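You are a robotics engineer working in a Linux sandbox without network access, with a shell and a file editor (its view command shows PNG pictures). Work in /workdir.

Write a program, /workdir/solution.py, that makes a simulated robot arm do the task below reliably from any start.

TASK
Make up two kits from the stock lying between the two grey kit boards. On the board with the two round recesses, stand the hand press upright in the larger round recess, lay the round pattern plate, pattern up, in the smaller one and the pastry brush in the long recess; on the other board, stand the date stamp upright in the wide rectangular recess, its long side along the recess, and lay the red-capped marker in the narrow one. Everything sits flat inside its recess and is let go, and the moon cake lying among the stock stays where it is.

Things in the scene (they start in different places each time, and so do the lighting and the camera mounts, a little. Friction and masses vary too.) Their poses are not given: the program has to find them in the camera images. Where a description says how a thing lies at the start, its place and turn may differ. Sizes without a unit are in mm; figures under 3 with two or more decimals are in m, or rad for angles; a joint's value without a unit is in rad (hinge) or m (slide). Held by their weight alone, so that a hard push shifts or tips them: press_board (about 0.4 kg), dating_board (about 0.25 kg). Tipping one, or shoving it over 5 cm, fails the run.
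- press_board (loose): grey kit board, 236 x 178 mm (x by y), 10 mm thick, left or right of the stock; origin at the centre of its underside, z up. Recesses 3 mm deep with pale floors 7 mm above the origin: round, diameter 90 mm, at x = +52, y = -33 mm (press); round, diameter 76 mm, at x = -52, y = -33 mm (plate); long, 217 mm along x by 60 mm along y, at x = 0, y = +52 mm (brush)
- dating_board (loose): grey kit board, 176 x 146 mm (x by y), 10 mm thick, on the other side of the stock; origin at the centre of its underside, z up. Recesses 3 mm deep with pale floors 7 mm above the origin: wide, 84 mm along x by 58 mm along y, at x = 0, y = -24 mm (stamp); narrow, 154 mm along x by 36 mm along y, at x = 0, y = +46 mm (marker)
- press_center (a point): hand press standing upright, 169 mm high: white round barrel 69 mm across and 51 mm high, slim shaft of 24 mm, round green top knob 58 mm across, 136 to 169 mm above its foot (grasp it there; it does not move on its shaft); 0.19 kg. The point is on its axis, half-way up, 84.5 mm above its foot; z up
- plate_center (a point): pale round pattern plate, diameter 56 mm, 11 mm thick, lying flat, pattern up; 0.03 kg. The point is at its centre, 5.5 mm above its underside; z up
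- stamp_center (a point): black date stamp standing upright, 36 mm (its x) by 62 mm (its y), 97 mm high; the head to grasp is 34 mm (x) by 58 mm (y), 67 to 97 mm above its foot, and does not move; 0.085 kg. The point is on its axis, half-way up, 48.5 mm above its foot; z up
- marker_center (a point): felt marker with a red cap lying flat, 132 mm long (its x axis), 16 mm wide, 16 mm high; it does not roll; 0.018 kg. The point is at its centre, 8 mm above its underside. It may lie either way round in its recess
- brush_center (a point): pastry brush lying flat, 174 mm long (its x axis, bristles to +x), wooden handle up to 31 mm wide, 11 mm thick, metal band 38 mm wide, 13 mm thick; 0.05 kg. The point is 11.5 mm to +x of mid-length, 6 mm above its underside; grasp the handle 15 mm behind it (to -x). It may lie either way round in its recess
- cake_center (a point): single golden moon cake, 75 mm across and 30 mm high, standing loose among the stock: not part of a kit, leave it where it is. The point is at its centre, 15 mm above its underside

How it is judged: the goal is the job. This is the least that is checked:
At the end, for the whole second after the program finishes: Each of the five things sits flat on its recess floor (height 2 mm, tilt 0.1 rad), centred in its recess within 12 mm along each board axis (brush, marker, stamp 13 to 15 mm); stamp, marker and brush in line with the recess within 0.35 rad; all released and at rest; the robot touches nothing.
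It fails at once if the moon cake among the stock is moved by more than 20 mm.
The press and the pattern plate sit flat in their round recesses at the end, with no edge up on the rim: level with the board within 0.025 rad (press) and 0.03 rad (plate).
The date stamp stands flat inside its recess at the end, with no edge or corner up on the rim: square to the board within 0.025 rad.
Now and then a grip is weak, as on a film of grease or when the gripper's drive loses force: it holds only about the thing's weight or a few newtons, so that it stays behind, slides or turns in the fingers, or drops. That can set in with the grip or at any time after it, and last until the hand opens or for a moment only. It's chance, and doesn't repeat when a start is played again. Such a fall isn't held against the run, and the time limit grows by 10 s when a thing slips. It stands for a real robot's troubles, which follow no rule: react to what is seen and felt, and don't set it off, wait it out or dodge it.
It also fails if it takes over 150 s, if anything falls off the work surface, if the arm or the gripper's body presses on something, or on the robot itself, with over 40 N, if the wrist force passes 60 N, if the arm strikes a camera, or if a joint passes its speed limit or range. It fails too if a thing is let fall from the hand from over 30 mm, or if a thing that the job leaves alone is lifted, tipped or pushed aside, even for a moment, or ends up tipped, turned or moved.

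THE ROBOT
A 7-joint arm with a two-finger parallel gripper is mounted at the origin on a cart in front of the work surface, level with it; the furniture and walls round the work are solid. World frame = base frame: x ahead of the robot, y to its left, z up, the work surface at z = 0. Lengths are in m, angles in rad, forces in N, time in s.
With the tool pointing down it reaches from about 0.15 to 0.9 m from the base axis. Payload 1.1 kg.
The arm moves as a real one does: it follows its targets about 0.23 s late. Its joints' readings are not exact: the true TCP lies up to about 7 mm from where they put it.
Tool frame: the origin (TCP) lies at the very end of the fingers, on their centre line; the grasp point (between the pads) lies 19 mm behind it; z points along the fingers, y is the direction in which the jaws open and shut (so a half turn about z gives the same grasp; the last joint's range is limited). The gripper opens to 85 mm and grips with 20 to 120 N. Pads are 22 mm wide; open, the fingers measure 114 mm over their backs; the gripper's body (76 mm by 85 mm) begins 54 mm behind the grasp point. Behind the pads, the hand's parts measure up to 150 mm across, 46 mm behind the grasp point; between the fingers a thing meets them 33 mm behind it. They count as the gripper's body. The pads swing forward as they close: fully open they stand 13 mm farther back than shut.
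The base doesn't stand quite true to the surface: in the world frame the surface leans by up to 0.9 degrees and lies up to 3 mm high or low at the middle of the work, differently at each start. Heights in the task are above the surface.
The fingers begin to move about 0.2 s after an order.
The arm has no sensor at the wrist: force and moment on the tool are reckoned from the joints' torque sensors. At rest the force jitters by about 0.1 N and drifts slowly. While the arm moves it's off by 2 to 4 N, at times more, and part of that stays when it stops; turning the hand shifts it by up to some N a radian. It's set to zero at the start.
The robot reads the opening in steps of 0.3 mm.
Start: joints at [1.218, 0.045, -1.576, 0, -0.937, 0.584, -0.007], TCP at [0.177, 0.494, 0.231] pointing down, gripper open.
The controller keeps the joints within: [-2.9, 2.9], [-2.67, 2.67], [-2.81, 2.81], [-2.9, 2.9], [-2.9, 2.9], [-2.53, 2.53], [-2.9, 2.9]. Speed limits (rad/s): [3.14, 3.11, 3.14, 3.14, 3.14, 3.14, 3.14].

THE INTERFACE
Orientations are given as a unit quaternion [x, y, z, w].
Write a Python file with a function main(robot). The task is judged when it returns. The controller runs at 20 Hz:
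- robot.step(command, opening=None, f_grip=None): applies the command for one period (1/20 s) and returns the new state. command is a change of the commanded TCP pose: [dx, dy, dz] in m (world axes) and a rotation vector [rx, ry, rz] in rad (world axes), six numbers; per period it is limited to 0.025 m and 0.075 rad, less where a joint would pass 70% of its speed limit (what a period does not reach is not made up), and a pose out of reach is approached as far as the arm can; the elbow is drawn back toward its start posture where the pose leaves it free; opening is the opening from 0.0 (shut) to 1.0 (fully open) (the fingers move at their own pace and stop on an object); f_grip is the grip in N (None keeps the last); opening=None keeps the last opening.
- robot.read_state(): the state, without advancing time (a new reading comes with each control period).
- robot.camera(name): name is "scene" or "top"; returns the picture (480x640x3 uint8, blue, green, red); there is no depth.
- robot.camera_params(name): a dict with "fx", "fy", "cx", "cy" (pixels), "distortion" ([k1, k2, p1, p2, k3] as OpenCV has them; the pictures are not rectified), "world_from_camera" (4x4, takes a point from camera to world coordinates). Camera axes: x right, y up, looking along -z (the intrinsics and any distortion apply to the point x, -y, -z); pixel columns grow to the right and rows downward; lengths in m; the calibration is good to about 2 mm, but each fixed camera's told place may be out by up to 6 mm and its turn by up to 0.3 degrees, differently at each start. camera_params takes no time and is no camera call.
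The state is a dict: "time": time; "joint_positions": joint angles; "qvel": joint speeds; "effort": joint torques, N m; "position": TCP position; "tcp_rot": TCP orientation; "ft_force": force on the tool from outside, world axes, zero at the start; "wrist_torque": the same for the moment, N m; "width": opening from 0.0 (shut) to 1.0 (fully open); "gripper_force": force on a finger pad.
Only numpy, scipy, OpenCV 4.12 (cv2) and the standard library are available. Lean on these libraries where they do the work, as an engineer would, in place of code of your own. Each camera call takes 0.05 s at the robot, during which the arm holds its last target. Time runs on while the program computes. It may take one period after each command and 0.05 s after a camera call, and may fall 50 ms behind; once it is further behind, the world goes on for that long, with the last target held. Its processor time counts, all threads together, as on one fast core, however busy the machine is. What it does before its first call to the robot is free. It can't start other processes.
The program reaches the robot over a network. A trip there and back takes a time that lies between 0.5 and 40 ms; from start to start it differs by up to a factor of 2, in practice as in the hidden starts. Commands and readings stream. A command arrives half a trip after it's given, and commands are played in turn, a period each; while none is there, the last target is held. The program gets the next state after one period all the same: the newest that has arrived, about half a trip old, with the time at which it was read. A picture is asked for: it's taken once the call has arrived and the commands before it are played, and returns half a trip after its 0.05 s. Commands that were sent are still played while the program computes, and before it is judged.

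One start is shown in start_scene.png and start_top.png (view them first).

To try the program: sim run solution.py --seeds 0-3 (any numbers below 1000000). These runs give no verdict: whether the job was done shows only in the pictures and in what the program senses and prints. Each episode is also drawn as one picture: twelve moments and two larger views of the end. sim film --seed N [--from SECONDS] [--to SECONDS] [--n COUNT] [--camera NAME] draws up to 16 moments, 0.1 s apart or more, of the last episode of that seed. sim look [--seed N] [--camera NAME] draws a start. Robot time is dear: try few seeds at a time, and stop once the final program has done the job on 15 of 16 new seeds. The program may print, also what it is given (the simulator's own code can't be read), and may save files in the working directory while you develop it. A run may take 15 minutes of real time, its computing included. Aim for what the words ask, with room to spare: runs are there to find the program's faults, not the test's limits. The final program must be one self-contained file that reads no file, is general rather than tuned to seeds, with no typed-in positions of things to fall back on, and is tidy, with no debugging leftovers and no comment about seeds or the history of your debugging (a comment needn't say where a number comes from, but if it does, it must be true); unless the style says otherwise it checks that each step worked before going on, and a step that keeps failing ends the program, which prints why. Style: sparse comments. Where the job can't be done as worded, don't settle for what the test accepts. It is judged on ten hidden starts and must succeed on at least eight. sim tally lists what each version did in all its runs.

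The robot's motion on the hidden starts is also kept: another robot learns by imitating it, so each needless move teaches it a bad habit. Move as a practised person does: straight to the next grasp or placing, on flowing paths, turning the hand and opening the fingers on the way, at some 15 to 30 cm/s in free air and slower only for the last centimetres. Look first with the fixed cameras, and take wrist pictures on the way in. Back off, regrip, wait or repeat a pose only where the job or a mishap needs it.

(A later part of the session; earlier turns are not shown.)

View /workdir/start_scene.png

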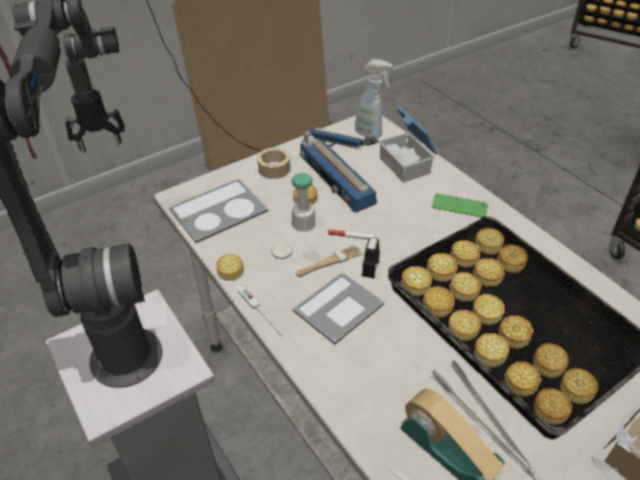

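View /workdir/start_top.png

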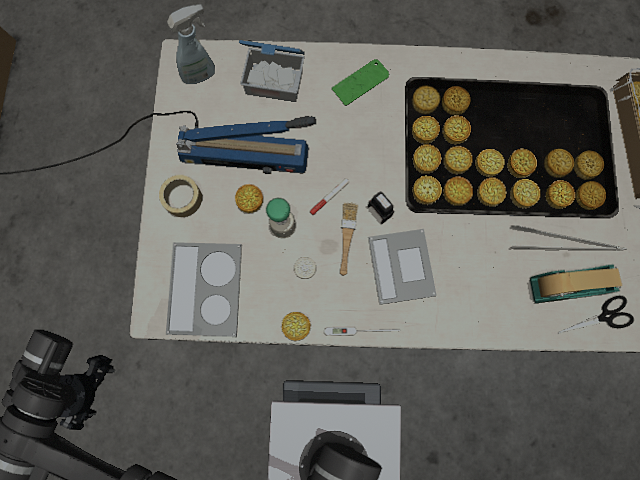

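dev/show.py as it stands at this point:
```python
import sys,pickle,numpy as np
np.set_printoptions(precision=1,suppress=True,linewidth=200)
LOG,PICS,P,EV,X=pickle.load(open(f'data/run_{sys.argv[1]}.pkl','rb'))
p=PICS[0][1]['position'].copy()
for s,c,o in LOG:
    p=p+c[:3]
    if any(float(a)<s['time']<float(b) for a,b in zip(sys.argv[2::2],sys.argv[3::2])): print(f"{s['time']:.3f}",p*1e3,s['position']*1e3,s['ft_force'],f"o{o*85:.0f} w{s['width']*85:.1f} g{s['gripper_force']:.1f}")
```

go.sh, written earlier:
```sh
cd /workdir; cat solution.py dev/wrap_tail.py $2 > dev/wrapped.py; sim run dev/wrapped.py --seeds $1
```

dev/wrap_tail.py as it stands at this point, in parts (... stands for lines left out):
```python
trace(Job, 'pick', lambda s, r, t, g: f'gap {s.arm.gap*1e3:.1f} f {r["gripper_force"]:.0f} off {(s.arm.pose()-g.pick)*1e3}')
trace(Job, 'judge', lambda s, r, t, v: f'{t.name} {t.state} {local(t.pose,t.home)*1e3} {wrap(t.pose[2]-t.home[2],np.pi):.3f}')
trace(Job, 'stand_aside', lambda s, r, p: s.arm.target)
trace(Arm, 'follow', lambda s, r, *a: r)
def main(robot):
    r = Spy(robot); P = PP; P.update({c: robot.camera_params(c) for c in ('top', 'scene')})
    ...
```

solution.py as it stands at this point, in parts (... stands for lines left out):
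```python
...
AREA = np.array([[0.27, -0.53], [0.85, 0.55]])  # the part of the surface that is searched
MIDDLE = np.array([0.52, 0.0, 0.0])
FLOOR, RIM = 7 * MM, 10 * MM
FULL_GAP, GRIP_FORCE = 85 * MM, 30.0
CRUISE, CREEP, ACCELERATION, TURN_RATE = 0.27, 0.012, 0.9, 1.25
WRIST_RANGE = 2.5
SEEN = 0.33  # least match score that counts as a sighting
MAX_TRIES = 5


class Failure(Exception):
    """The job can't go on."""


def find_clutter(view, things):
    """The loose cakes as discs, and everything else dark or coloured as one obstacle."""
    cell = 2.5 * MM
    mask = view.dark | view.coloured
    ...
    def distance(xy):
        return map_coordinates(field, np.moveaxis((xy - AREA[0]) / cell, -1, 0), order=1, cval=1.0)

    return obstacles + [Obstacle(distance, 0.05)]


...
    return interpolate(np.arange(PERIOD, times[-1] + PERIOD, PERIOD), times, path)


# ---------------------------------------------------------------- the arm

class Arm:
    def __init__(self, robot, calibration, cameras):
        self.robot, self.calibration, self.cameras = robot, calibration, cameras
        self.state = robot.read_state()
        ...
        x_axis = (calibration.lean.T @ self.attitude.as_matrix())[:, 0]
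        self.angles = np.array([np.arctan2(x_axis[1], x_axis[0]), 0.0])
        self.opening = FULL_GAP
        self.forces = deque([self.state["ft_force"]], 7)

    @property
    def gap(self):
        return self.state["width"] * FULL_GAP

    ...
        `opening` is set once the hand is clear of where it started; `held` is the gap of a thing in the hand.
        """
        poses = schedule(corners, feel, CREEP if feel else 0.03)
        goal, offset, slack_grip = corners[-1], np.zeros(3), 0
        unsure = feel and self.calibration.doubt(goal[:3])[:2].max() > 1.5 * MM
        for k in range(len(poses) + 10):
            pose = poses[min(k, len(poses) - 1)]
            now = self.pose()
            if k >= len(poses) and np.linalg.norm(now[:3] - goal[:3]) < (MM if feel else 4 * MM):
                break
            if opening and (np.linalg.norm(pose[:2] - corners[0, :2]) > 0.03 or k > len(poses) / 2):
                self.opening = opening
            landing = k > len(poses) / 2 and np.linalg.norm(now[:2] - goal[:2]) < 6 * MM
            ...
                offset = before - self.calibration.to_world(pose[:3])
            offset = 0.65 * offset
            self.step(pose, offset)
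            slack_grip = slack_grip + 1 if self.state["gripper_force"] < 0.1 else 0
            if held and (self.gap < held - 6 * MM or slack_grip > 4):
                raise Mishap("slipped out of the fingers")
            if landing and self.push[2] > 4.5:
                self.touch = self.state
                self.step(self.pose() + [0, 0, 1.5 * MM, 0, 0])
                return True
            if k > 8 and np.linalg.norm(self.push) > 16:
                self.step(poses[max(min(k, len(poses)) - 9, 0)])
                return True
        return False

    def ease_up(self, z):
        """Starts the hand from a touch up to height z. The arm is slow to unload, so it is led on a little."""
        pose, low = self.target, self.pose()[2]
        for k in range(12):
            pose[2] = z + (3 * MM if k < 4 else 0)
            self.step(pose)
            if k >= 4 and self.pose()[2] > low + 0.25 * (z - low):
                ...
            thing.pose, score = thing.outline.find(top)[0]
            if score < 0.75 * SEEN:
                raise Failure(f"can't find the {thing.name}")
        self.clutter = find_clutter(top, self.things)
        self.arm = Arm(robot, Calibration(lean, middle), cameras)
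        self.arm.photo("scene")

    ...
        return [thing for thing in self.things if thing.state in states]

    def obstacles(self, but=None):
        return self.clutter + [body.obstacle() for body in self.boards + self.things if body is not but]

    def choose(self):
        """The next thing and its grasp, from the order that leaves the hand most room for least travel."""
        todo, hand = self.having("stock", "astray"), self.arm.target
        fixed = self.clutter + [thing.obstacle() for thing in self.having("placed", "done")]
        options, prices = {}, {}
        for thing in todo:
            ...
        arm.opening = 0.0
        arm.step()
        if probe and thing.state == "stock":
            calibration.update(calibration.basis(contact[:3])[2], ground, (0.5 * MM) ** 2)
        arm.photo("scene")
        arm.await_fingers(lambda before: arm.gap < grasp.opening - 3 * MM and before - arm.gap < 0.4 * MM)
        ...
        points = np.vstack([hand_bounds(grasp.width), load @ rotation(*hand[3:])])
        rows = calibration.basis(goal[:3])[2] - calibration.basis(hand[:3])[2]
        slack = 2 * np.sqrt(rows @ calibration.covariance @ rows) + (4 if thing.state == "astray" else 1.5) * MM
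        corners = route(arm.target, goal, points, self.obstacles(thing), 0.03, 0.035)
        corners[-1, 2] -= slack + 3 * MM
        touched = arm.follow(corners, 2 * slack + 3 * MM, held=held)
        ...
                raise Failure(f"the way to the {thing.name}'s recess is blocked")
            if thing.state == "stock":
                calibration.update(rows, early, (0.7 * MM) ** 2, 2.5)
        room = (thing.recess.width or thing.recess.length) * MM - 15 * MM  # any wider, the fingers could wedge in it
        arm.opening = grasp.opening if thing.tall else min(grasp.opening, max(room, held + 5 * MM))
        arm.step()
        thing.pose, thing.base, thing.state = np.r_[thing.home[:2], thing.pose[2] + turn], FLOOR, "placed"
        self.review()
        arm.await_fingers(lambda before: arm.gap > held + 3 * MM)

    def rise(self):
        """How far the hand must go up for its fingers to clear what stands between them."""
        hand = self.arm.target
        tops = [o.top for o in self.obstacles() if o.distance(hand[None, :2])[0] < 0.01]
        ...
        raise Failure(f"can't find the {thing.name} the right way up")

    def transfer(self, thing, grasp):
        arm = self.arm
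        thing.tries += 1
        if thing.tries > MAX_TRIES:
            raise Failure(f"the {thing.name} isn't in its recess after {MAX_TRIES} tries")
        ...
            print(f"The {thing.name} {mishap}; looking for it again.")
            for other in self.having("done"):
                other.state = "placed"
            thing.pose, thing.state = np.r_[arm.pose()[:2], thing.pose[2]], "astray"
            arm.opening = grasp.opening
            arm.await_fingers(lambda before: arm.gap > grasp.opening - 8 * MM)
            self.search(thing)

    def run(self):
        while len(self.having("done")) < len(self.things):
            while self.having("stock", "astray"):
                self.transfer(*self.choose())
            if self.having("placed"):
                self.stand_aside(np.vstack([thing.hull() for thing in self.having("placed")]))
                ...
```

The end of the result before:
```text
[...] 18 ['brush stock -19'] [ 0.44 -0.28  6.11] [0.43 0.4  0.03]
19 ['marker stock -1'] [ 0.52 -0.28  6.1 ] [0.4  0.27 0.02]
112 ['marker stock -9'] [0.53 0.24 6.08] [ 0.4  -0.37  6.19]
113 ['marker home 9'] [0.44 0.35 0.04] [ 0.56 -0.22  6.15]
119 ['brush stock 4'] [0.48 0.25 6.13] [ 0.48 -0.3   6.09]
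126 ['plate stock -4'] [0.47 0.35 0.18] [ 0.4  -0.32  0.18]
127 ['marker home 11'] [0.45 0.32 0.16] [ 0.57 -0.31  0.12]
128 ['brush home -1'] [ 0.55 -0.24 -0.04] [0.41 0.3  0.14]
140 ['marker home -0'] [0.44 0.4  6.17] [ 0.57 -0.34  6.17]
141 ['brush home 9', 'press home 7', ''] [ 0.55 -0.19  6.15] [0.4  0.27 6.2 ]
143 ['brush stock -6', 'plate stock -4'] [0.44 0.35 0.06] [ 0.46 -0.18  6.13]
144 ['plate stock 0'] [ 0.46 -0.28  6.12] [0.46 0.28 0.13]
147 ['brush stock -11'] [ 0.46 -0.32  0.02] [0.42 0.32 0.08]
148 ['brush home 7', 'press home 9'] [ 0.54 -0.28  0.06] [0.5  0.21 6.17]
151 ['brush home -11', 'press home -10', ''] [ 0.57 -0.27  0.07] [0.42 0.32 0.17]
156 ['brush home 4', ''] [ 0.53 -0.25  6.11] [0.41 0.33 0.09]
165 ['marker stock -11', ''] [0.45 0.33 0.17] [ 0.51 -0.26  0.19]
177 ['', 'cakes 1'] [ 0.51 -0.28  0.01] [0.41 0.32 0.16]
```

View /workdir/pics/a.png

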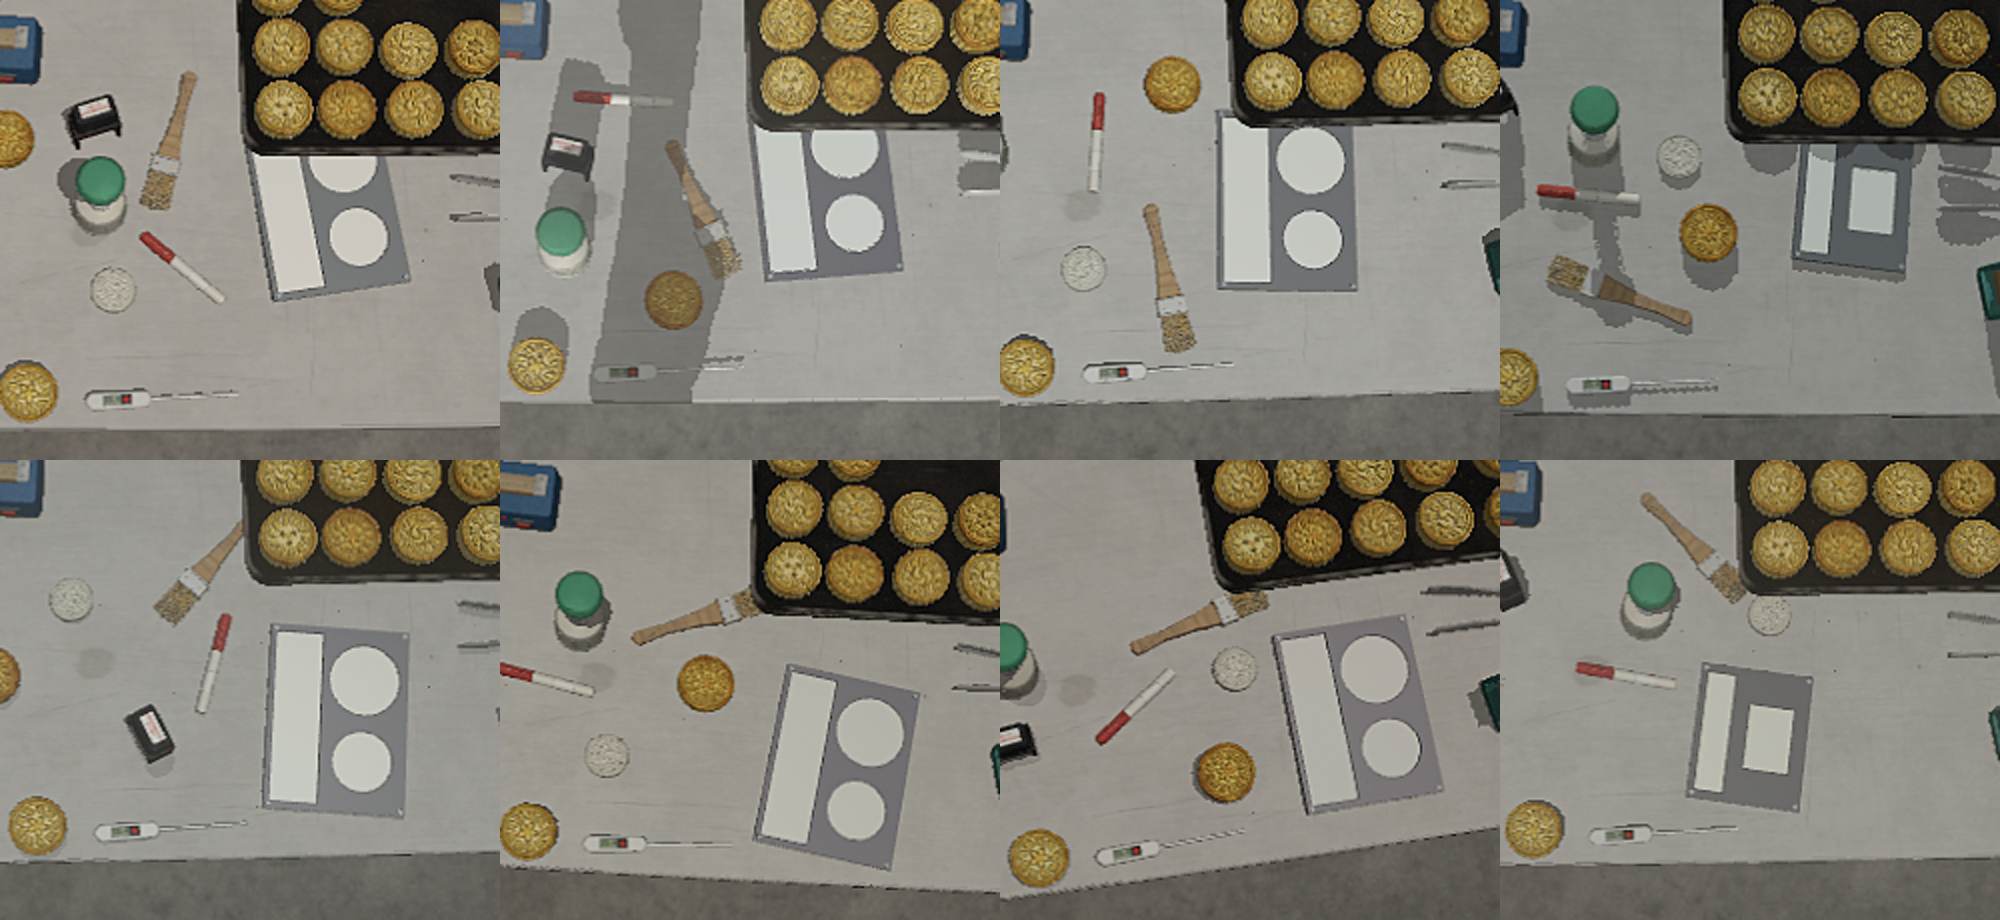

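```bash
cd /workdir && export OMP_NUM_THREADS=1 OPENBLAS_NUM_THREADS=1; python3 - <<'E'
s=open('solution.py').read()
def rep(a,b):
    global s
    assert s.count(a)==1,(s.count(a),a)
    s=s.replace(a,b)
rep("85 * MM, 30.0","85 * MM, 25.0")
rep("MAX_TRIES = 5\n","MAX_TRIES = 5\nMAX_DRAW = 42 * MM  # how far a board may be moved\n")
rep('''"""The loose cakes as discs, and everything else dark or coloured as one obstacle."""''','''"""The loose cakes as discs, and everything else dark or coloured (the fixtures) as one obstacle."""''')
rep("return obstacles + [Obstacle(distance, 0.05)]","return obstacles, Obstacle(distance, 0.05)")
rep("        self.clutter = find_clutter(top, self.things)\n","        self.cakes, self.fixtures = find_clutter(top, self.things)\n")
rep("return self.clutter + [body.obstacle() for body in self.boards + self.things if body is not but]","return [self.fixtures, *self.cakes] + [body.obstacle() for body in self.boards + self.things if body is not but]")
rep("fixed = self.clutter + [thing","fixed = [self.fixtures, *self.cakes] + [thing")
rep('''

# ---------------------------------------------------------------- the arm
''','''

def slowed(poses, last):
    """The same poses, retimed so that the last metres go by at twice a creep."""
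    run = arc_length(poses[:, :3])
    limit = 2 * CREEP + 4 * np.maximum(run[-1] - last - run[1:], 0)
    periods = np.r_[0, np.cumsum(np.maximum(np.diff(run) / (limit * PERIOD), 1))]
    return interpolate(np.arange(periods[-1] + 1), periods, poses)


# ---------------------------------------------------------------- the arm
''')
rep('''        self.forces = deque([self.state["ft_force"]], 7)
''','''        self.forces = deque([self.state["ft_force"]], 7)
        self.touch = None  # the readings at the last contact
        self.slid = False  # whether the grip slackened on the last path
''')
rep('''        goal, offset, slack_grip = corners[-1], np.zeros(3), 0
        unsure = feel and self.calibration.doubt(goal[:3])[:2].max() > 1.5 * MM
        for k in range(len(poses) + 10):
            pose = poses[min(k, len(poses) - 1)]
            now = self.pose()
            if k >= len(poses) and np.linalg.norm(now[:3] - goal[:3]) < (MM if feel else 4 * MM):
                break
''','''        goal, offset, grips, self.slid = corners[-1], np.zeros(3), [], False
        unsure = feel and self.calibration.doubt(goal[:3])[:2].max() > 1.5 * MM
        for k in itertools.count():
            pose, now = poses[min(k, len(poses) - 1)], self.pose()
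            if k >= len(poses) + 10 or k >= len(poses) and np.linalg.norm(now[:3] - goal[:3]) < (MM if feel else 4 * MM):
                return False
''')
rep('''            slack_grip = slack_grip + 1 if self.state["gripper_force"] < 0.1 else 0
            if held and (self.gap < held - 6 * MM or slack_grip > 4):
                raise Mishap("slipped out of the fingers")
            if landing and self.push[2] > 4.5:
                self.touch = self.state
                self.step(self.pose() + [0, 0, 1.5 * MM, 0, 0])
                return True
            if k > 8 and np.linalg.norm(self.push) > 16:
                self.step(poses[max(min(k, len(poses)) - 9, 0)])
                return True
        return False
''','''            self.touch = self.state
            grips.append(self.state["gripper_force"])
            if held and (self.gap < held - 6 * MM or k > 4 and max(grips[-5:]) < 0.1):
                raise Mishap("slipped out of the fingers")
            if held and not self.slid and k < len(poses) and grips[-1] < 0.5 * min(max(grips), GRIP_FORCE):
                self.slid, poses = True, np.vstack([poses[:k], slowed(poses[k:], feel + 0.02)])
            if landing and self.push[2] > 4.5:
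                self.step(self.pose() + [0, 0, 1.5 * MM, 0, 0])
                return True
            if k > 8 and np.linalg.norm(self.push) > 16:
                self.step(poses[max(min(k, len(poses)) - 9, 0)])
                return True
''')
rep("        self.touch = None  # the readings at the last contact\n","        self.touch = None  # the readings with which the last path ended\n")
rep("calibration.basis(contact[:3])[2], ground, (0.5","calibration.basis(contact[:3])[2], ground - thing.base, (0.5")
old=s[s.index("        corners = route(arm.target, goal, points, self.obstacles(thing), 0.03, 0.035)"):s.index("        room = (thing.recess.width")]
rep(old,'''        lead = self.way_out(thing, hand_bounds(grasp.width), load)
        for bumps in range(3):
            start = arm.target + lead
            corners = route(start, goal, points - [0, 0, 0.015 * bumps], self.obstacles(thing), 0.03, 0.035)
            corners[-1, 2] -= slack + 3 * MM
            touched = arm.follow(np.vstack([arm.target, corners]), 2 * slack + 3 * MM + 0.01 * bumps, held=held)
            contact = arm.pose(arm.touch)
            early = contact[2] - (arm.pose(gripped)[2] - thing.base + FLOOR)
            if np.linalg.norm(contact[:2] - goal[:2]) < 8 * MM and early < 0.03:
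                break
            lead = 0
        else:
            raise Failure(f"the way to the {thing.name}'s recess is blocked")
        if touched and thing.state == "stock" and not (bumps or arm.slid):
            calibration.update(rows, early, (0.7 * MM) ** 2, 2.5)
''')
rep('''    def rise(self):
''','''    def way_out(self, thing, fingers, load):
        """The shortest slide that frees a held thing lying partly under the tray's rim."""
        hand, others = self.arm.target, self.obstacles(thing)[1:]
        load, fingers = load + hand[:3], carried(fingers, hand[None])[0]
        if self.fixtures.distance(load[:, :2]).min() < 2 * MM:
            for length in np.arange(0.01, 0.1, 0.005):
                shifts = at_height(disc(2 * length, n=24), 2 * MM)
                both = np.vstack([load, fingers]) + shifts[:, None]
                room = np.min([clearance(both, self.fixtures) - 5 * MM] + [clearance(both, o) for o in others], 0)
                if room.max() > 5 * MM:
                    return np.r_[shifts[room.argmax()], 0, 0]
        return 0

    def draw_out(self, board):
        """Where the tray overhangs a recess, pinches the board's near edge and draws it out just far enough."""
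        arm, origin = self.arm, board.pose[:2]

        def room(shift):
            spots = [placed(at_height(t.shape.points(), 0), t.home)[:, :2] for t in self.things if t.board is board]
            return self.fixtures.distance(np.vstack(spots) + shift).min()

        for tries in itertools.count():
            if room(0) > 3 * MM:
                return
            end = -np.sign(np.cos(board.pose[2]))
            outward = end * heading(board.pose[2])
            shifts = np.outer(np.arange(0, MAX_DRAW - np.linalg.norm(board.pose[:2] - origin), MM), outward)
            shift = next((s for s in shifts if room(s) > 10 * MM), shifts[-1] if len(shifts) else None)
            if tries == MAX_TRIES or shift is None or room(shift) <= 3 * MM:
                raise Failure(f"the {board.name} can't be drawn out from under the tray")
            recess = max((r for r in board.recesses.values() if abs(r.y) < 40), key=lambda r: end * r.x)
            web = (board.shape.length / 2 - end * recess.x - recess.length / 2) * MM
            spot = placed([[end * (board.shape.length * MM - web) / 2, recess.y * MM, 0]], board.pose)[0, :2]
            yaw = wrap(board.pose[2] + np.pi / 2 - np.arctan2(spot[1], spot[0]), np.pi) + np.arctan2(spot[1], spot[0])
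            edge = Thing("edge", board, None, RIM - FLOOR, 0.5 * MM, {}, None, base=FLOOR)
            grasp = Grasp(np.r_[spot, FLOOR, yaw, 0], None, web, web + 20 * MM, 0)
            moving = np.vstack([carried(hand_bounds(grasp.opening), grasp.pick[None])[0],
                                placed(at_height(board.shape.points(), 0), board.pose)])
            swept = moving + np.linspace(0, np.r_[shift, 0], 4)[:, None]
            if any(clearance(swept, o).min() < 2 * MM for o in self.cakes + [t.obstacle() for t in self.things if t.tall]):
                raise Failure(f"there is no room to draw the {board.name} out from under the tray")
            try:
                self.pick(edge, grasp)
                arm.follow(np.array([arm.target, arm.target + np.r_[shift, 0, 0, 0]]))
                board.pose = board.pose + np.r_[shift, 0]
            except Mishap as mishap:
                print(f"The {board.name} {mishap}.")
            self.let_go(grasp.opening)
            self.stand_aside(placed(at_height(board.shape.points(), RIM), board.pose))
            view = View(self.camera, arm.photo("top")[0])
            board.pose, score = board.outline.fit(view, board.pose, reach=MAX_DRAW)
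            if score < SEEN:
                raise Failure(f"can't find the {board.name}")

    def let_go(self, opening):
        self.arm.opening = opening
        self.arm.await_fingers(lambda before: self.arm.gap > opening - 8 * MM)

    def rise(self):
''')
rep('''            arm.opening = grasp.opening
            arm.await_fingers(lambda before: arm.gap > grasp.opening - 8 * MM)
            self.search''','''            self.let_go(grasp.opening)
            self.search''')
rep('''    def run(self):
''','''    def run(self):
        for board in self.boards:
            self.draw_out(board)
''')
rep('''        if self.state.get''' if 0 else '''            if self.state''' if 0 else "        arm = self.arm\n        thing.tries += 1","        thing.tries += 1")
rep('''np.r_[arm.pose()[:2], thing.pose[2]], "astray"''','''np.r_[self.arm.pose()[:2], thing.pose[2]], "astray"''')
open('solution.py','w').write(s)
E
cat >> dev/wrap_tail.py <<'E'
trace(Job, 'way_out', lambda s, r, *a: np.array(r) * 1e3)
trace(Job, 'draw_out', lambda s, r, b: (JOB.append(s), b.pose * [1e3, 1e3, 1])[1])
E
sed -i "s/^trace(Arm, 'follow', lambda s, r, \*a: r)/trace(Arm, 'follow', lambda s, r, *a: (r, 'SLID' if s.slid else ''))/" dev/wrap_tail.py
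bash dev/go.sh 13-14
```

```text
seed 13: ran (33.91 s, 1.54 s of it while the program computed)
  peaks (forces smoothed over 0.04 s; joint_speed as a share of its limit): {'wrist_N': 18.14, 'joint_speed': 0.66}
  printed:
    The brush couldn't be reached; looking for it again.
    The brush couldn't be reached; looking for it again.
    The brush couldn't be reached; looking for it again.
    The brush couldn't be reached; looking for it again.
    The brush couldn't be reached; looking for it again.
    Stopped: the brush isn't in its recess after 5 tries.
    log f3b1bd
seed 14: ran (45.08 s, 0.64 s of it while the program computed)
  peaks (forces smoothed over 0.04 s; joint_speed as a share of its limit): {'wrist_N': 20.06, 'joint_speed': 0.36}
  printed:
    Both kits are made up. Seen off centre, in mm: marker 4.4, brush 0.5, plate 2.4, stamp 1.4, press 2.0.
    log 172ec4
seed 13 drawn, picture: /workdir/pics/film_33_13.png
seed 14 drawn, picture: /workdir/pics/film_33_14.png
2 run
```

View /workdir/pics/film_33_13.png

View /workdir/pics/film_33_14.png

```bash
cd /workdir && cat data/run_f3b1bd.txt | head -70; grep -v -E "hand|cal" data/run_172ec4.txt; python3 dev/show.py 172ec4 4.3 8.5
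```

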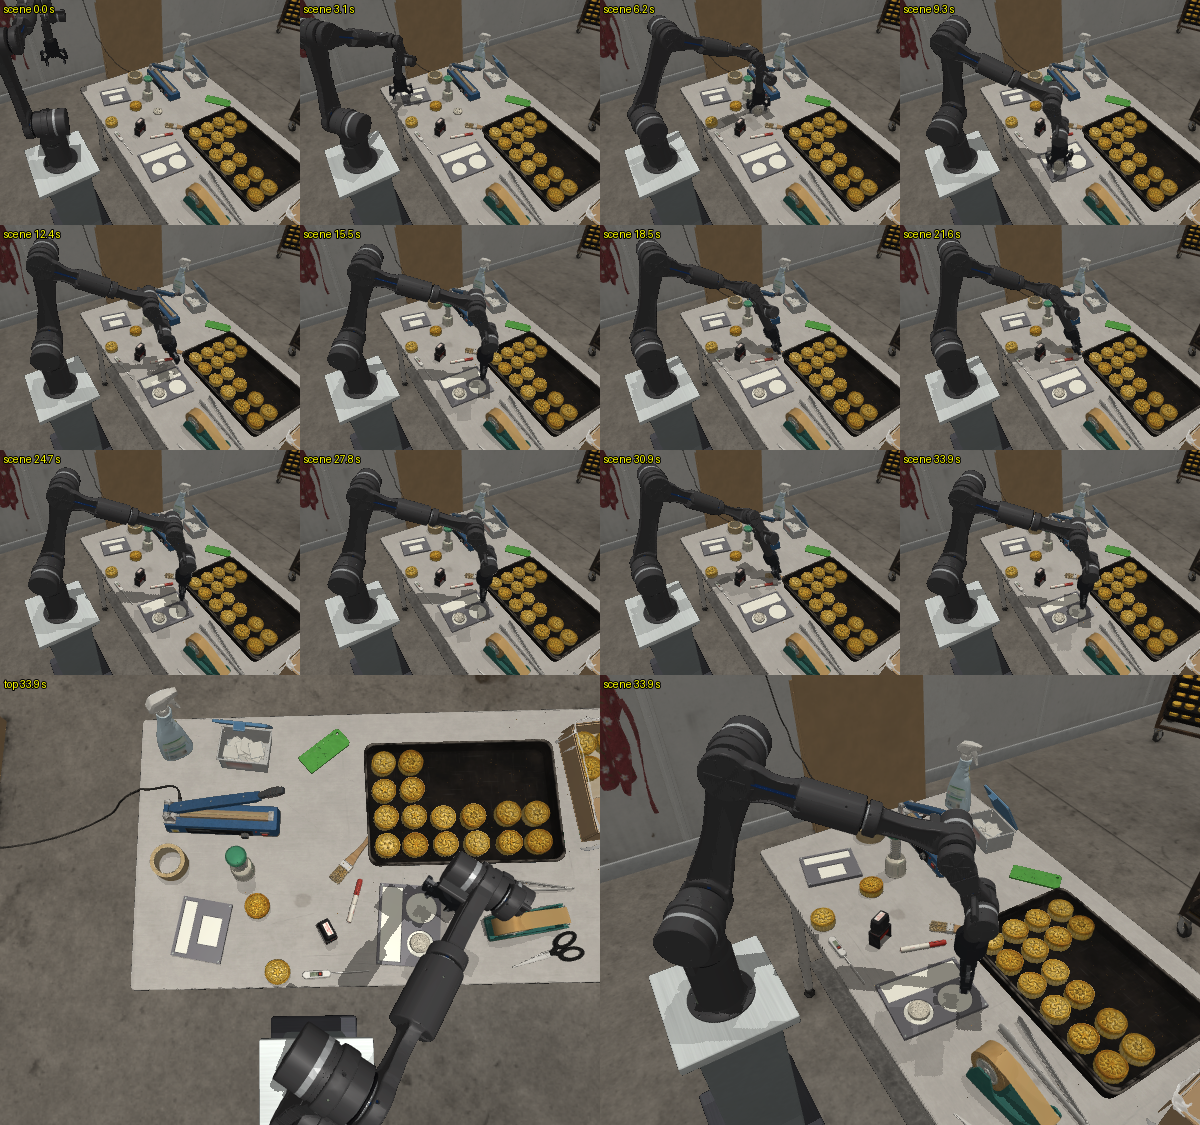

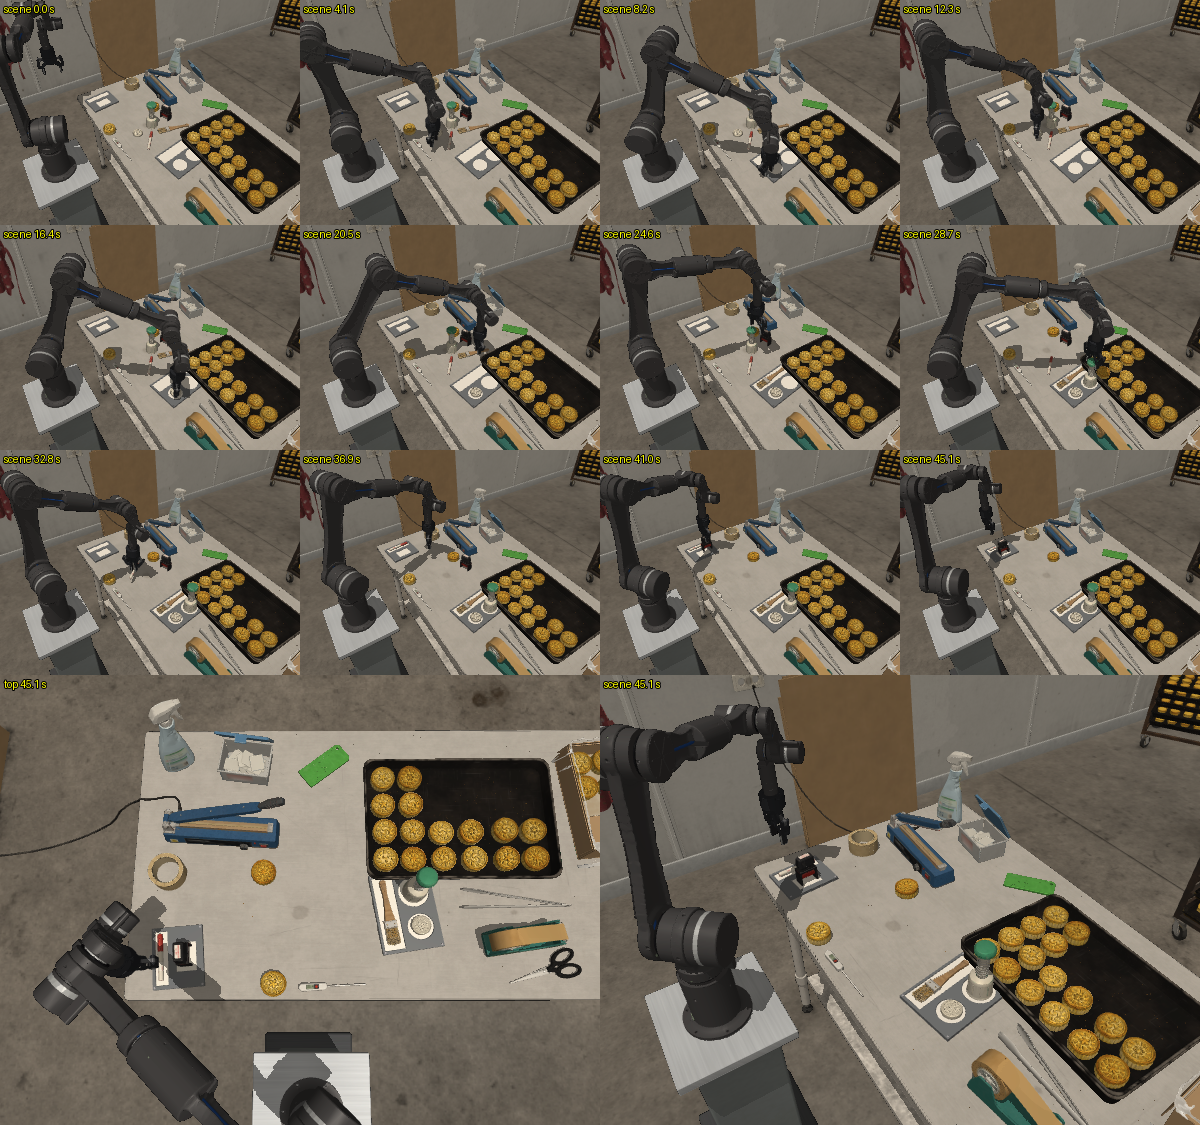

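```text
0.00   hand 0.64
0.00   cal [1.86 0.77] sd [0.33 0.34]  [-1.86  1.01  1.21]
0.00 draw_out [ 464.88 -274.75    6.19]
0.00 draw_out [464.5  326.75   6.08]
0.00 choose plate [ 0.63  0.06 -0.    1.26  0.  ] [ 0.41 -0.3   0.01  1.26  0.  ]
4.70   hand 0.59
4.70   cal [-0.3   0.89] sd [0.35 0.43]  [-0.56  1.8   2.7 ]
6.01 follow (True, '')
6.31   cal 1.6009030178463102 sd [0.5]  [-1.33  0.58  4.18]
6.31   hand 0.61
6.31   cal [-0.09 -0.03] sd [0.34 0.42]  [-1.27  0.46  4.18]
6.77 pick gap 54.7 f 26 off [ 2.27  1.27  0.17  0.27 -1.26]
6.77   hand 0.26
6.77 way_out 0.0
9.12   hand 0.46
9.12   cal [-0.59  1.53] sd [0.41 0.45]  [-0.3   0.11  4.33]
10.43 follow (True, '')
10.43   cal -0.5300091106259569 sd [0.7]  [-0.3   0.07  4.19]
10.48   hand 0.46
10.48   cal [-0.24  0.08] sd [0.4  0.43]  [-0.27 -0.04  4.19]
10.69 choose brush [ 0.67 -0.12  0.01 -0.74 -0.45] [ 0.47 -0.22  0.02 -0.1  -0.45]
13.89 follow (False, '')
15.64 follow (False, '')
15.64 stand_aside [ 0.53 -0.33  0.09 -0.74  0.  ]
15.64   hand 0.44
15.64   cal [0.92 0.06] sd [0.55 0.5 ]  [-0.23 -0.2   4.27]
15.64 judge brush stock [191.32 119.96] -0.630
15.64   hand 0.45
15.64   cal [0.38 0.05] sd [0.45 0.42]  [-0.23 -0.25  4.29]
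15.64 choose brush [ 0.67 -0.12  0.01 -0.73 -0.45] [ 0.47 -0.22  0.02 -0.1  -0.45]
18.02 follow (False, '')
19.77 follow (False, '')
19.77 stand_aside [ 0.53 -0.33  0.09 -0.73  0.  ]
19.77   hand 0.4
19.77 judge brush stock [191.35 119.58] -0.625
19.77   hand 0.48
19.77   cal [0.31 0.03] sd [0.43 0.41]  [-0.23 -0.29  4.31]
19.77 choose brush [ 0.67 -0.12  0.01 -0.72 -0.45] [ 0.47 -0.22  0.02 -0.1  -0.45]
22.15 follow (False, '')
23.90 follow (False, '')
23.90 stand_aside [ 0.53 -0.33  0.09 -0.72  0.  ]
23.90   hand 0.42
23.90   cal [0.18 0.12] sd [0.55 0.5 ]  [-0.23 -0.29  4.31]
23.90 judge brush stock [191.35 119.58] -0.625
23.90   hand 0.46
23.90   cal [ 0.18 -0.01] sd [0.42 0.41]  [-0.23 -0.31  4.32]
23.90 choose brush [ 0.67 -0.12  0.01 -0.72 -0.45] [ 0.47 -0.22  0.02 -0.1  -0.45]
26.30 follow (False, '')
28.05 follow (False, '')
28.05 stand_aside [ 0.53 -0.33  0.09 -0.72  0.  ]
28.05   hand 0.41
28.05   cal [0.12 0.15] sd [0.55 0.5 ]  [-0.23 -0.31  4.32]
28.05 judge brush stock [191.35 119.58] -0.625
28.05   hand 0.48
28.05   cal [ 0.13 -0.04] sd [0.42 0.4 ]  [-0.23 -0.32  4.32]
28.05 choose brush [ 0.67 -0.12  0.01 -0.72 -0.45] [ 0.47 -0.22  0.02 -0.1  -0.45]
30.46 follow (False, '')
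32.21 follow (False, '')
32.21 stand_aside [ 0.53 -0.33  0.09 -0.72  0.  ]
32.21   hand 0.41
32.21   cal [0.09 0.13] sd [0.55 0.5 ]  [-0.23 -0.32  4.32]
32.21 judge brush stock [191.35 119.58] -0.625
32.21   hand 0.49
32.21   cal [0.16 0.01] sd [0.41 0.4 ]  [-0.23 -0.32  4.33]
32.21 choose brush [ 0.67 -0.12  0.01 -0.72 -0.45] [ 0.47 -0.22  0.02 -0.1  -0.45]
6.43 follow (True, '')
7.20 pick gap 26.5 f 23 off [ 2.66  3.13  0.36 -1.88 -1.98]
7.90 follow (False, '')
9.60 follow (False, '')
9.60 stand_aside [ 0.34 -0.42  0.09 -1.43  0.  ]
9.60 draw_out [ 545.85 -269.55    0.15]
9.60 draw_out [408.5  386.     0.09]
9.60 choose plate [ 0.46  0.01 -0.   -0.63  0.  ] [ 0.5  -0.31  0.01 -0.63  0.  ]
12.99 follow (True, '')
13.76 pick gap 54.7 f 26 off [ 0.07  0.04  0.32 -0.01 -2.75]
13.76 way_out 0.0
16.68 follow (True, '')
16.93 choose brush [ 0.69 -0.08  0.   -0.27  0.  ] [ 0.57 -0.21  0.01  0.15  0.  ]
19.78 follow (True, '')
20.50 pick gap 25.5 f 24 off [ 2.02 -0.08  0.38 -0.05 -4.74]
20.50 judge plate done [2.34 0.4 ] -0.154
20.50 way_out 0.0
22.97 follow (True, '')
23.23 choose press [0.57 0.03 0.13 0.   0.  ] [ 0.6  -0.29  0.14  0.    0.  ]
25.38 follow (False, '')
25.89 pick gap 55.0 f 25 off [ 0.76  0.06  1.27  0.04 -2.38]
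25.89 judge brush done [0.43 0.31] 0.010
25.89 way_out 0.0
28.71 follow (True, '')
28.97 choose marker [ 0.49 -0.08  0.    0.88  0.  ] [0.4  0.43 0.01 0.09 0.  ]
31.22 follow (False, '')
31.68 pick gap 14.6 f 28 off [ 0.66  0.4   1.07 -0.29 -2.21]
31.68 way_out 0.0
35.22 follow (True, '')
35.27 judge press done [ 1.74 -1.03] -0.154
35.48 choose stamp [ 0.67  0.03  0.07 -1.25  0.  ] [0.41 0.36 0.07 0.09 0.  ]
38.38 follow (False, '')
38.85 pick gap 33.5 f 27 off [ 0.74  0.43  1.21  0.01 -1.77]
38.85 judge marker done [4.25 1.11] 0.007
38.85 way_out 0.0
42.07 follow (True, '')
43.58 follow (False, '')
43.58 stand_aside [0.37 0.45 0.13 0.09 0.  ]
43.58 judge stamp done [0.85 1.05] 0.000
4.317 [ 437.9 -197.9   45.9] [ 414.  -136.9   43.2] [-0.1  1.8 -0.9] o48 w48.1 g0.0
4.367 [ 442.7 -210.5   46.3] [ 418.7 -149.4   43.6] [-0.7  2.1 -0.9] o48 w48.1 g0.0
4.417 [ 447.4 -223.2   46.7] [ 423.5 -162.    44. ] [-0.5  2.6  0.1] o48 w48.1 g0.0
4.467 [ 452.2 -235.8   47.1] [ 428.2 -174.6   44.5] [-0.2  1.9 -0.5] o48 w48.1 g0.0
4.517 [ 456.9 -248.4   47.5] [ 432.9 -187.2   44.9] [-0.5  3.  -0.8] o48 w48.1 g0.0
4.567 [ 461.6 -261.    47.9] [ 437.6 -199.8   45.3] [ 0.3  2.1 -0.8] o48 w48.1 g0.0
4.617 [ 466.4 -273.6   48.3] [ 442.4 -212.4   45.7] [ 0.1  1.7 -0.3] o48 w48.1 g0.0
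4.667 [ 471.1 -286.2   48.7] [ 447.1 -225.    46.2] [-0.3  2.6 -0. ] o48 w48.1 g0.0
4.717 [ 475.2 -297.2   48.6] [ 451.8 -237.6   46.6] [-0.1  2.9 -0.7] o48 w48.1 g0.0
4.767 [ 478.2 -304.9   47.3] [ 456.6 -250.2   47. ] [ 0.1  1.6 -0.4] o48 w48.1 g0.0
4.817 [ 479.9 -309.5   44.3] [ 461.3 -262.6   47.3] [ 0.6  1.3 -0.6] o48 w48.1 g0.0
4.867 [ 480.8 -311.8   40.1] [ 465.8 -274.4   47.4] [ 0.4  1.9 -0.9] o48 w48.1 g0.0
4.917 [ 481.2 -312.9   35.7] [ 469.7 -284.9   46.9] [ 0.5  2.1 -0.1] o48 w48.1 g0.0
4.967 [ 481.4 -313.3   31.7] [ 472.9 -293.4   45.5] [-0.3  1.9  0.4] o48 w48.1 g0.0
5.017 [ 481.4 -313.5   28.2] [ 475.1 -299.8   43.2] [0.2 1.6 0.5] o48 w48.1 g0.0
5.067 [ 481.5 -313.6   25.2] [ 476.5 -304.2   40.3] [-0.3  1.7  0.4] o48 w48.1 g0.0
5.117 [ 481.5 -313.6   22.8] [ 477.6 -307.2   37.1] [ 0.3  1.9 -0.2] o48 w48.1 g0.0
5.167 [ 481.5 -313.6   20.8] [ 478.1 -309.    33.8] [ 1.   1.2 -0.2] o48 w48.1 g0.0
5.217 [ 481.5 -313.7   19.1] [ 478.3 -309.7   30.7] [0.3 1.9 0.4] o48 w48.1 g0.0
5.333 [ 483.4 -314.8   18.2] [ 479.6 -311.1   24.7] [ 0.2  0.8 -1.5] o48 w48.1 g0.0
5.383 [ 484.7 -315.6   17.4] [ 480.1 -311.6   23. ] [-0.1  0.1 -1. ] o48 w48.1 g0.0
5.433 [ 485.5 -316.1   16.7] [ 480.7 -312.    21.7] [-0.1  1.2  0.1] o48 w48.1 g0.0
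5.483 [ 486.  -316.4   16. ] [ 481.6 -312.8   20.8] [-0.   0.5  0.4] o48 w48.1 g0.0
5.533 [ 486.4 -316.6   15.5] [ 482.8 -313.6   20. ] [-0.4  0.2 -0.7] o48 w48.1 g0.0
5.583 [ 486.6 -316.8   14.9] [ 483.9 -314.4   19.2] [-0.   1.  -0.9] o48 w48.1 g0.0
5.633 [ 486.8 -316.9   14.3] [ 484.8 -315.    18.4] [-0.7  1.9 -1.6] o48 w48.1 g0.0
5.683 [ 486.9 -316.9   13.8] [ 485.5 -315.5   17.6] [-0.2  1.5 -0.7] o48 w48.1 g0.0
5.733 [ 486.9 -317.    13.2] [ 485.9 -315.8   16.9] [ 0.5  1.5 -0.4] o48 w48.1 g0.0
5.783 [ 487.  -317.    12.6] [ 486.3 -316.    16.2] [ 0.2  1.1 -0.2] o48 w48.1 g0.0
5.833 [ 487. -317.   12.] [ 486.5 -316.2   15.5] [-0.1  0.8  0. ] o48 w48.1 g0.0
5.883 [ 487.  -317.    11.4] [ 486.7 -316.3   14.9] [-0.1  1.1  0.4] o48 w48.1 g0.0
5.933 [ 487.  -317.    10.8] [ 486.8 -316.4   14.3] [0.2 0.8 0.5] o48 w48.1 g0.0
5.983 [ 487.  -317.    10.2] [ 486.9 -316.5   13.7] [0.6 0.5 0.8] o48 w48.1 g0.0
6.033 [ 487.  -317.     9.6] [ 487.  -316.6   13.2] [0.6 0.5 1.1] o48 w48.1 g0.0
6.083 [ 487. -317.    9.] [ 487.1 -316.6   12.6] [0.3 0.9 1.4] o48 w48.1 g0.0
6.133 [ 487.  -317.     8.4] [ 487.3 -316.7   12.1] [0.1 0.9 1. ] o48 w48.1 g0.0
6.183 [ 487.  -317.     7.8] [ 487.4 -316.8   11.5] [0.2 1.3 0.6] o48 w48.1 g0.0
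6.233 [ 487.1 -317.     7.2] [ 487.5 -316.9   11. ] [0.4 1.7 0.8] o48 w48.1 g0.0
6.283 [ 487.1 -317.     6.6] [ 487.7 -317.    10.5] [-0.4  1.6  1.4] o48 w48.1 g0.0
6.333 [ 487.1 -317.     6. ] [ 487.8 -317.    10. ] [-1.   1.7  4.1] o48 w48.1 g1.8
6.383 [ 487.1 -317.     5.4] [ 487.8 -317.     9.9] [-3.   2.5 13.8] o48 w48.1 g6.5
6.433 [ 487.8 -317.    11.4] [ 487.8 -317.     9.9] [-3.3  2.9 15.4] o48 w48.1 g7.3
6.483 [ 487.8 -317.    15.8] [ 487.9 -317.     9.9] [-4.3  3.6 17.6] o48 w48.1 g8.4
6.533 [ 487.8 -317.    15.8] [ 488.  -317.1    9.9] [-3.6  2.7 12.9] o48 w48.1 g6.1
6.583 [ 487.8 -317.    15.8] [ 488.1 -317.2   10. ] [-2.6  1.5  6.3] o48 w48.1 g2.9
6.633 [ 487.8 -317.    15.8] [ 488.2 -317.3   10.1] [-1.6  1.8  2. ] o48 w48.1 g0.8
6.683 [ 487.8 -317.    12.8] [ 488.3 -317.3   10.3] [-0.3  1.7  0.3] o48 w48.1 g0.0
6.733 [ 487.8 -317.    12.8] [ 488.2 -317.3   10.9] [-0.5  2.   0. ] o48 w48.1 g0.0
6.783 [ 487.8 -317.    12.8] [ 488.3 -317.3   11.6] [-0.3  2.1 -0.5] o0 w48.1 g0.0
6.900 [ 487.8 -317.    12.8] [ 488.2 -317.3   12.3] [-0.7  1.  -1.1] o0 w48.1 g0.0
6.950 [ 487.8 -317.    12.8] [ 488.  -317.2   12.5] [-0.7  1.  -1. ] o0 w48.1 g0.0
7.000 [ 487.8 -317.    12.8] [ 488.  -317.1   12.7] [-0.7  0.7 -0.9] o0 w42.1 g0.0
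7.050 [ 487.8 -317.    12.8] [ 488.  -317.1   12.8] [-0.6  0.7 -1.5] o0 w34.8 g0.0
7.100 [ 487.8 -317.    12.8] [ 487.6 -316.9   13. ] [-3.1  0.7  4.6] o0 w27.5 g14.7
7.150 [ 487.8 -317.    12.8] [ 487.7 -316.9   13.3] [-0.9 -0.3 -3.4] o0 w26.5 g23.3
7.200 [ 487.8 -317.    12.8] [ 487.8 -316.7   13.3] [-0.6 -0.2 -3.3] o0 w26.5 g23.2
7.250 [ 485.7 -317.3   12.8] [ 487.9 -316.6   13.3] [-0.6 -0.1 -3.3] o0 w26.5 g23.3
7.300 [ 481.4 -317.9   12.8] [ 487.9 -316.4   13.2] [ 0.1  0.2 -3.3] o0 w26.5 g23.3
7.350 [ 475.1 -318.8   12.8] [ 487.8 -316.5   13.4] [ 0.1  0.1 -3.8] o0 w26.5 g23.2
7.400 [ 469.4 -319.6   12.8] [ 487.8 -316.6   14.2] [ 0.3  0.6 -3.7] o0 w26.5 g23.2
7.450 [ 464.8 -320.2   12.8] [ 486.9 -316.8   15. ] [ 1.7  0.8 -4.3] o0 w26.5 g23.2
7.500 [ 461.  -320.8   12.8] [ 484.1 -317.2   15.3] [ 1.8  1.5 -4.2] o0 w26.5 g23.2
7.550 [ 457.9 -321.2   12.8] [ 479.5 -317.6   15.1] [ 0.9  1.1 -3.4] o0 w26.5 g23.2
7.600 [ 455.3 -321.6   12.7] [ 474.3 -318.1   14.7] [ 0.6  1.2 -3.1] o0 w26.5 g23.2
7.650 [ 453.2 -321.9   12.7] [ 469.4 -318.8   14.4] [ 0.6  0.6 -4. ] o0 w26.5 g23.2
7.700 [ 451.5 -322.1   12.7] [ 465.2 -319.5   14.2] [ 1.7  0.9 -4.3] o0 w26.5 g23.2
7.750 [ 451.2 -322.1   12.7] [ 461.6 -320.2   14.1] [ 1.   2.1 -2.7] o0 w26.5 g23.2
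7.800 [ 451.2 -322.1   12.7] [ 458.7 -320.7   14. ] [ 0.1  0.7 -3.8] o0 w26.5 g23.2
7.850 [ 451.2 -322.1   12.7] [ 456.2 -321.2   14. ] [ 1.   1.  -2.7] o0 w26.5 g23.2
7.900 [ 451.2 -322.1   12.7] [ 454.5 -321.4   13.9] [ 0.9  1.2 -2.2] o0 w26.5 g23.2
7.950 [ 451.2 -322.1   12.7] [ 453.4 -321.6   13.8] [ 1.7  1.3 -2.8] o48 w26.5 g23.3
8.000 [ 451.2 -322.1   12.7] [ 452.7 -321.8   13.7] [ 2.1  1.7 -3.3] o48 w26.5 g23.3
8.050 [ 451.2 -322.1   12.7] [ 452.3 -321.8   13.6] [ 2.1  1.6 -3.3] o48 w26.5 g23.3
8.100 [ 451.2 -322.1   12.7] [ 452.1 -321.8   13.6] [ 1.9  1.8 -2.8] o48 w26.5 g23.3
8.150 [ 451.2 -322.1   12.7] [ 452.  -321.9   13.6] [1.6 1.9 0.2] o48 w30.2 g0.0
8.200 [ 451.2 -322.1   12.7] [ 452.1 -322.    13.7] [ 1.9  2.2 -0.1] o48 w37.1 g0.0
8.250 [ 451.2 -322.1   12.7] [ 452.1 -322.1   13.9] [ 1.4  1.7 -0.4] o48 w44.7 g0.0
8.300 [ 451.1 -322.2   14.8] [ 452.1 -322.2   13.9] [ 1.1  2.  -0.2] o48 w47.7 g0.0
8.350 [ 451.  -322.3   19.1] [ 452.1 -322.2   14. ] [ 0.8  2.  -0. ] o48 w48.1 g0.0
8.400 [ 450.7 -322.6   25.4] [ 451.9 -322.1   14.1] [ 0.9  1.6 -0.2] o48 w48.1 g0.0
8.450 [ 449.5 -323.7   33.2] [ 451.7 -322.    14.8] [ 0.5  2.  -0.6] o48 w48.1 g0.0
```

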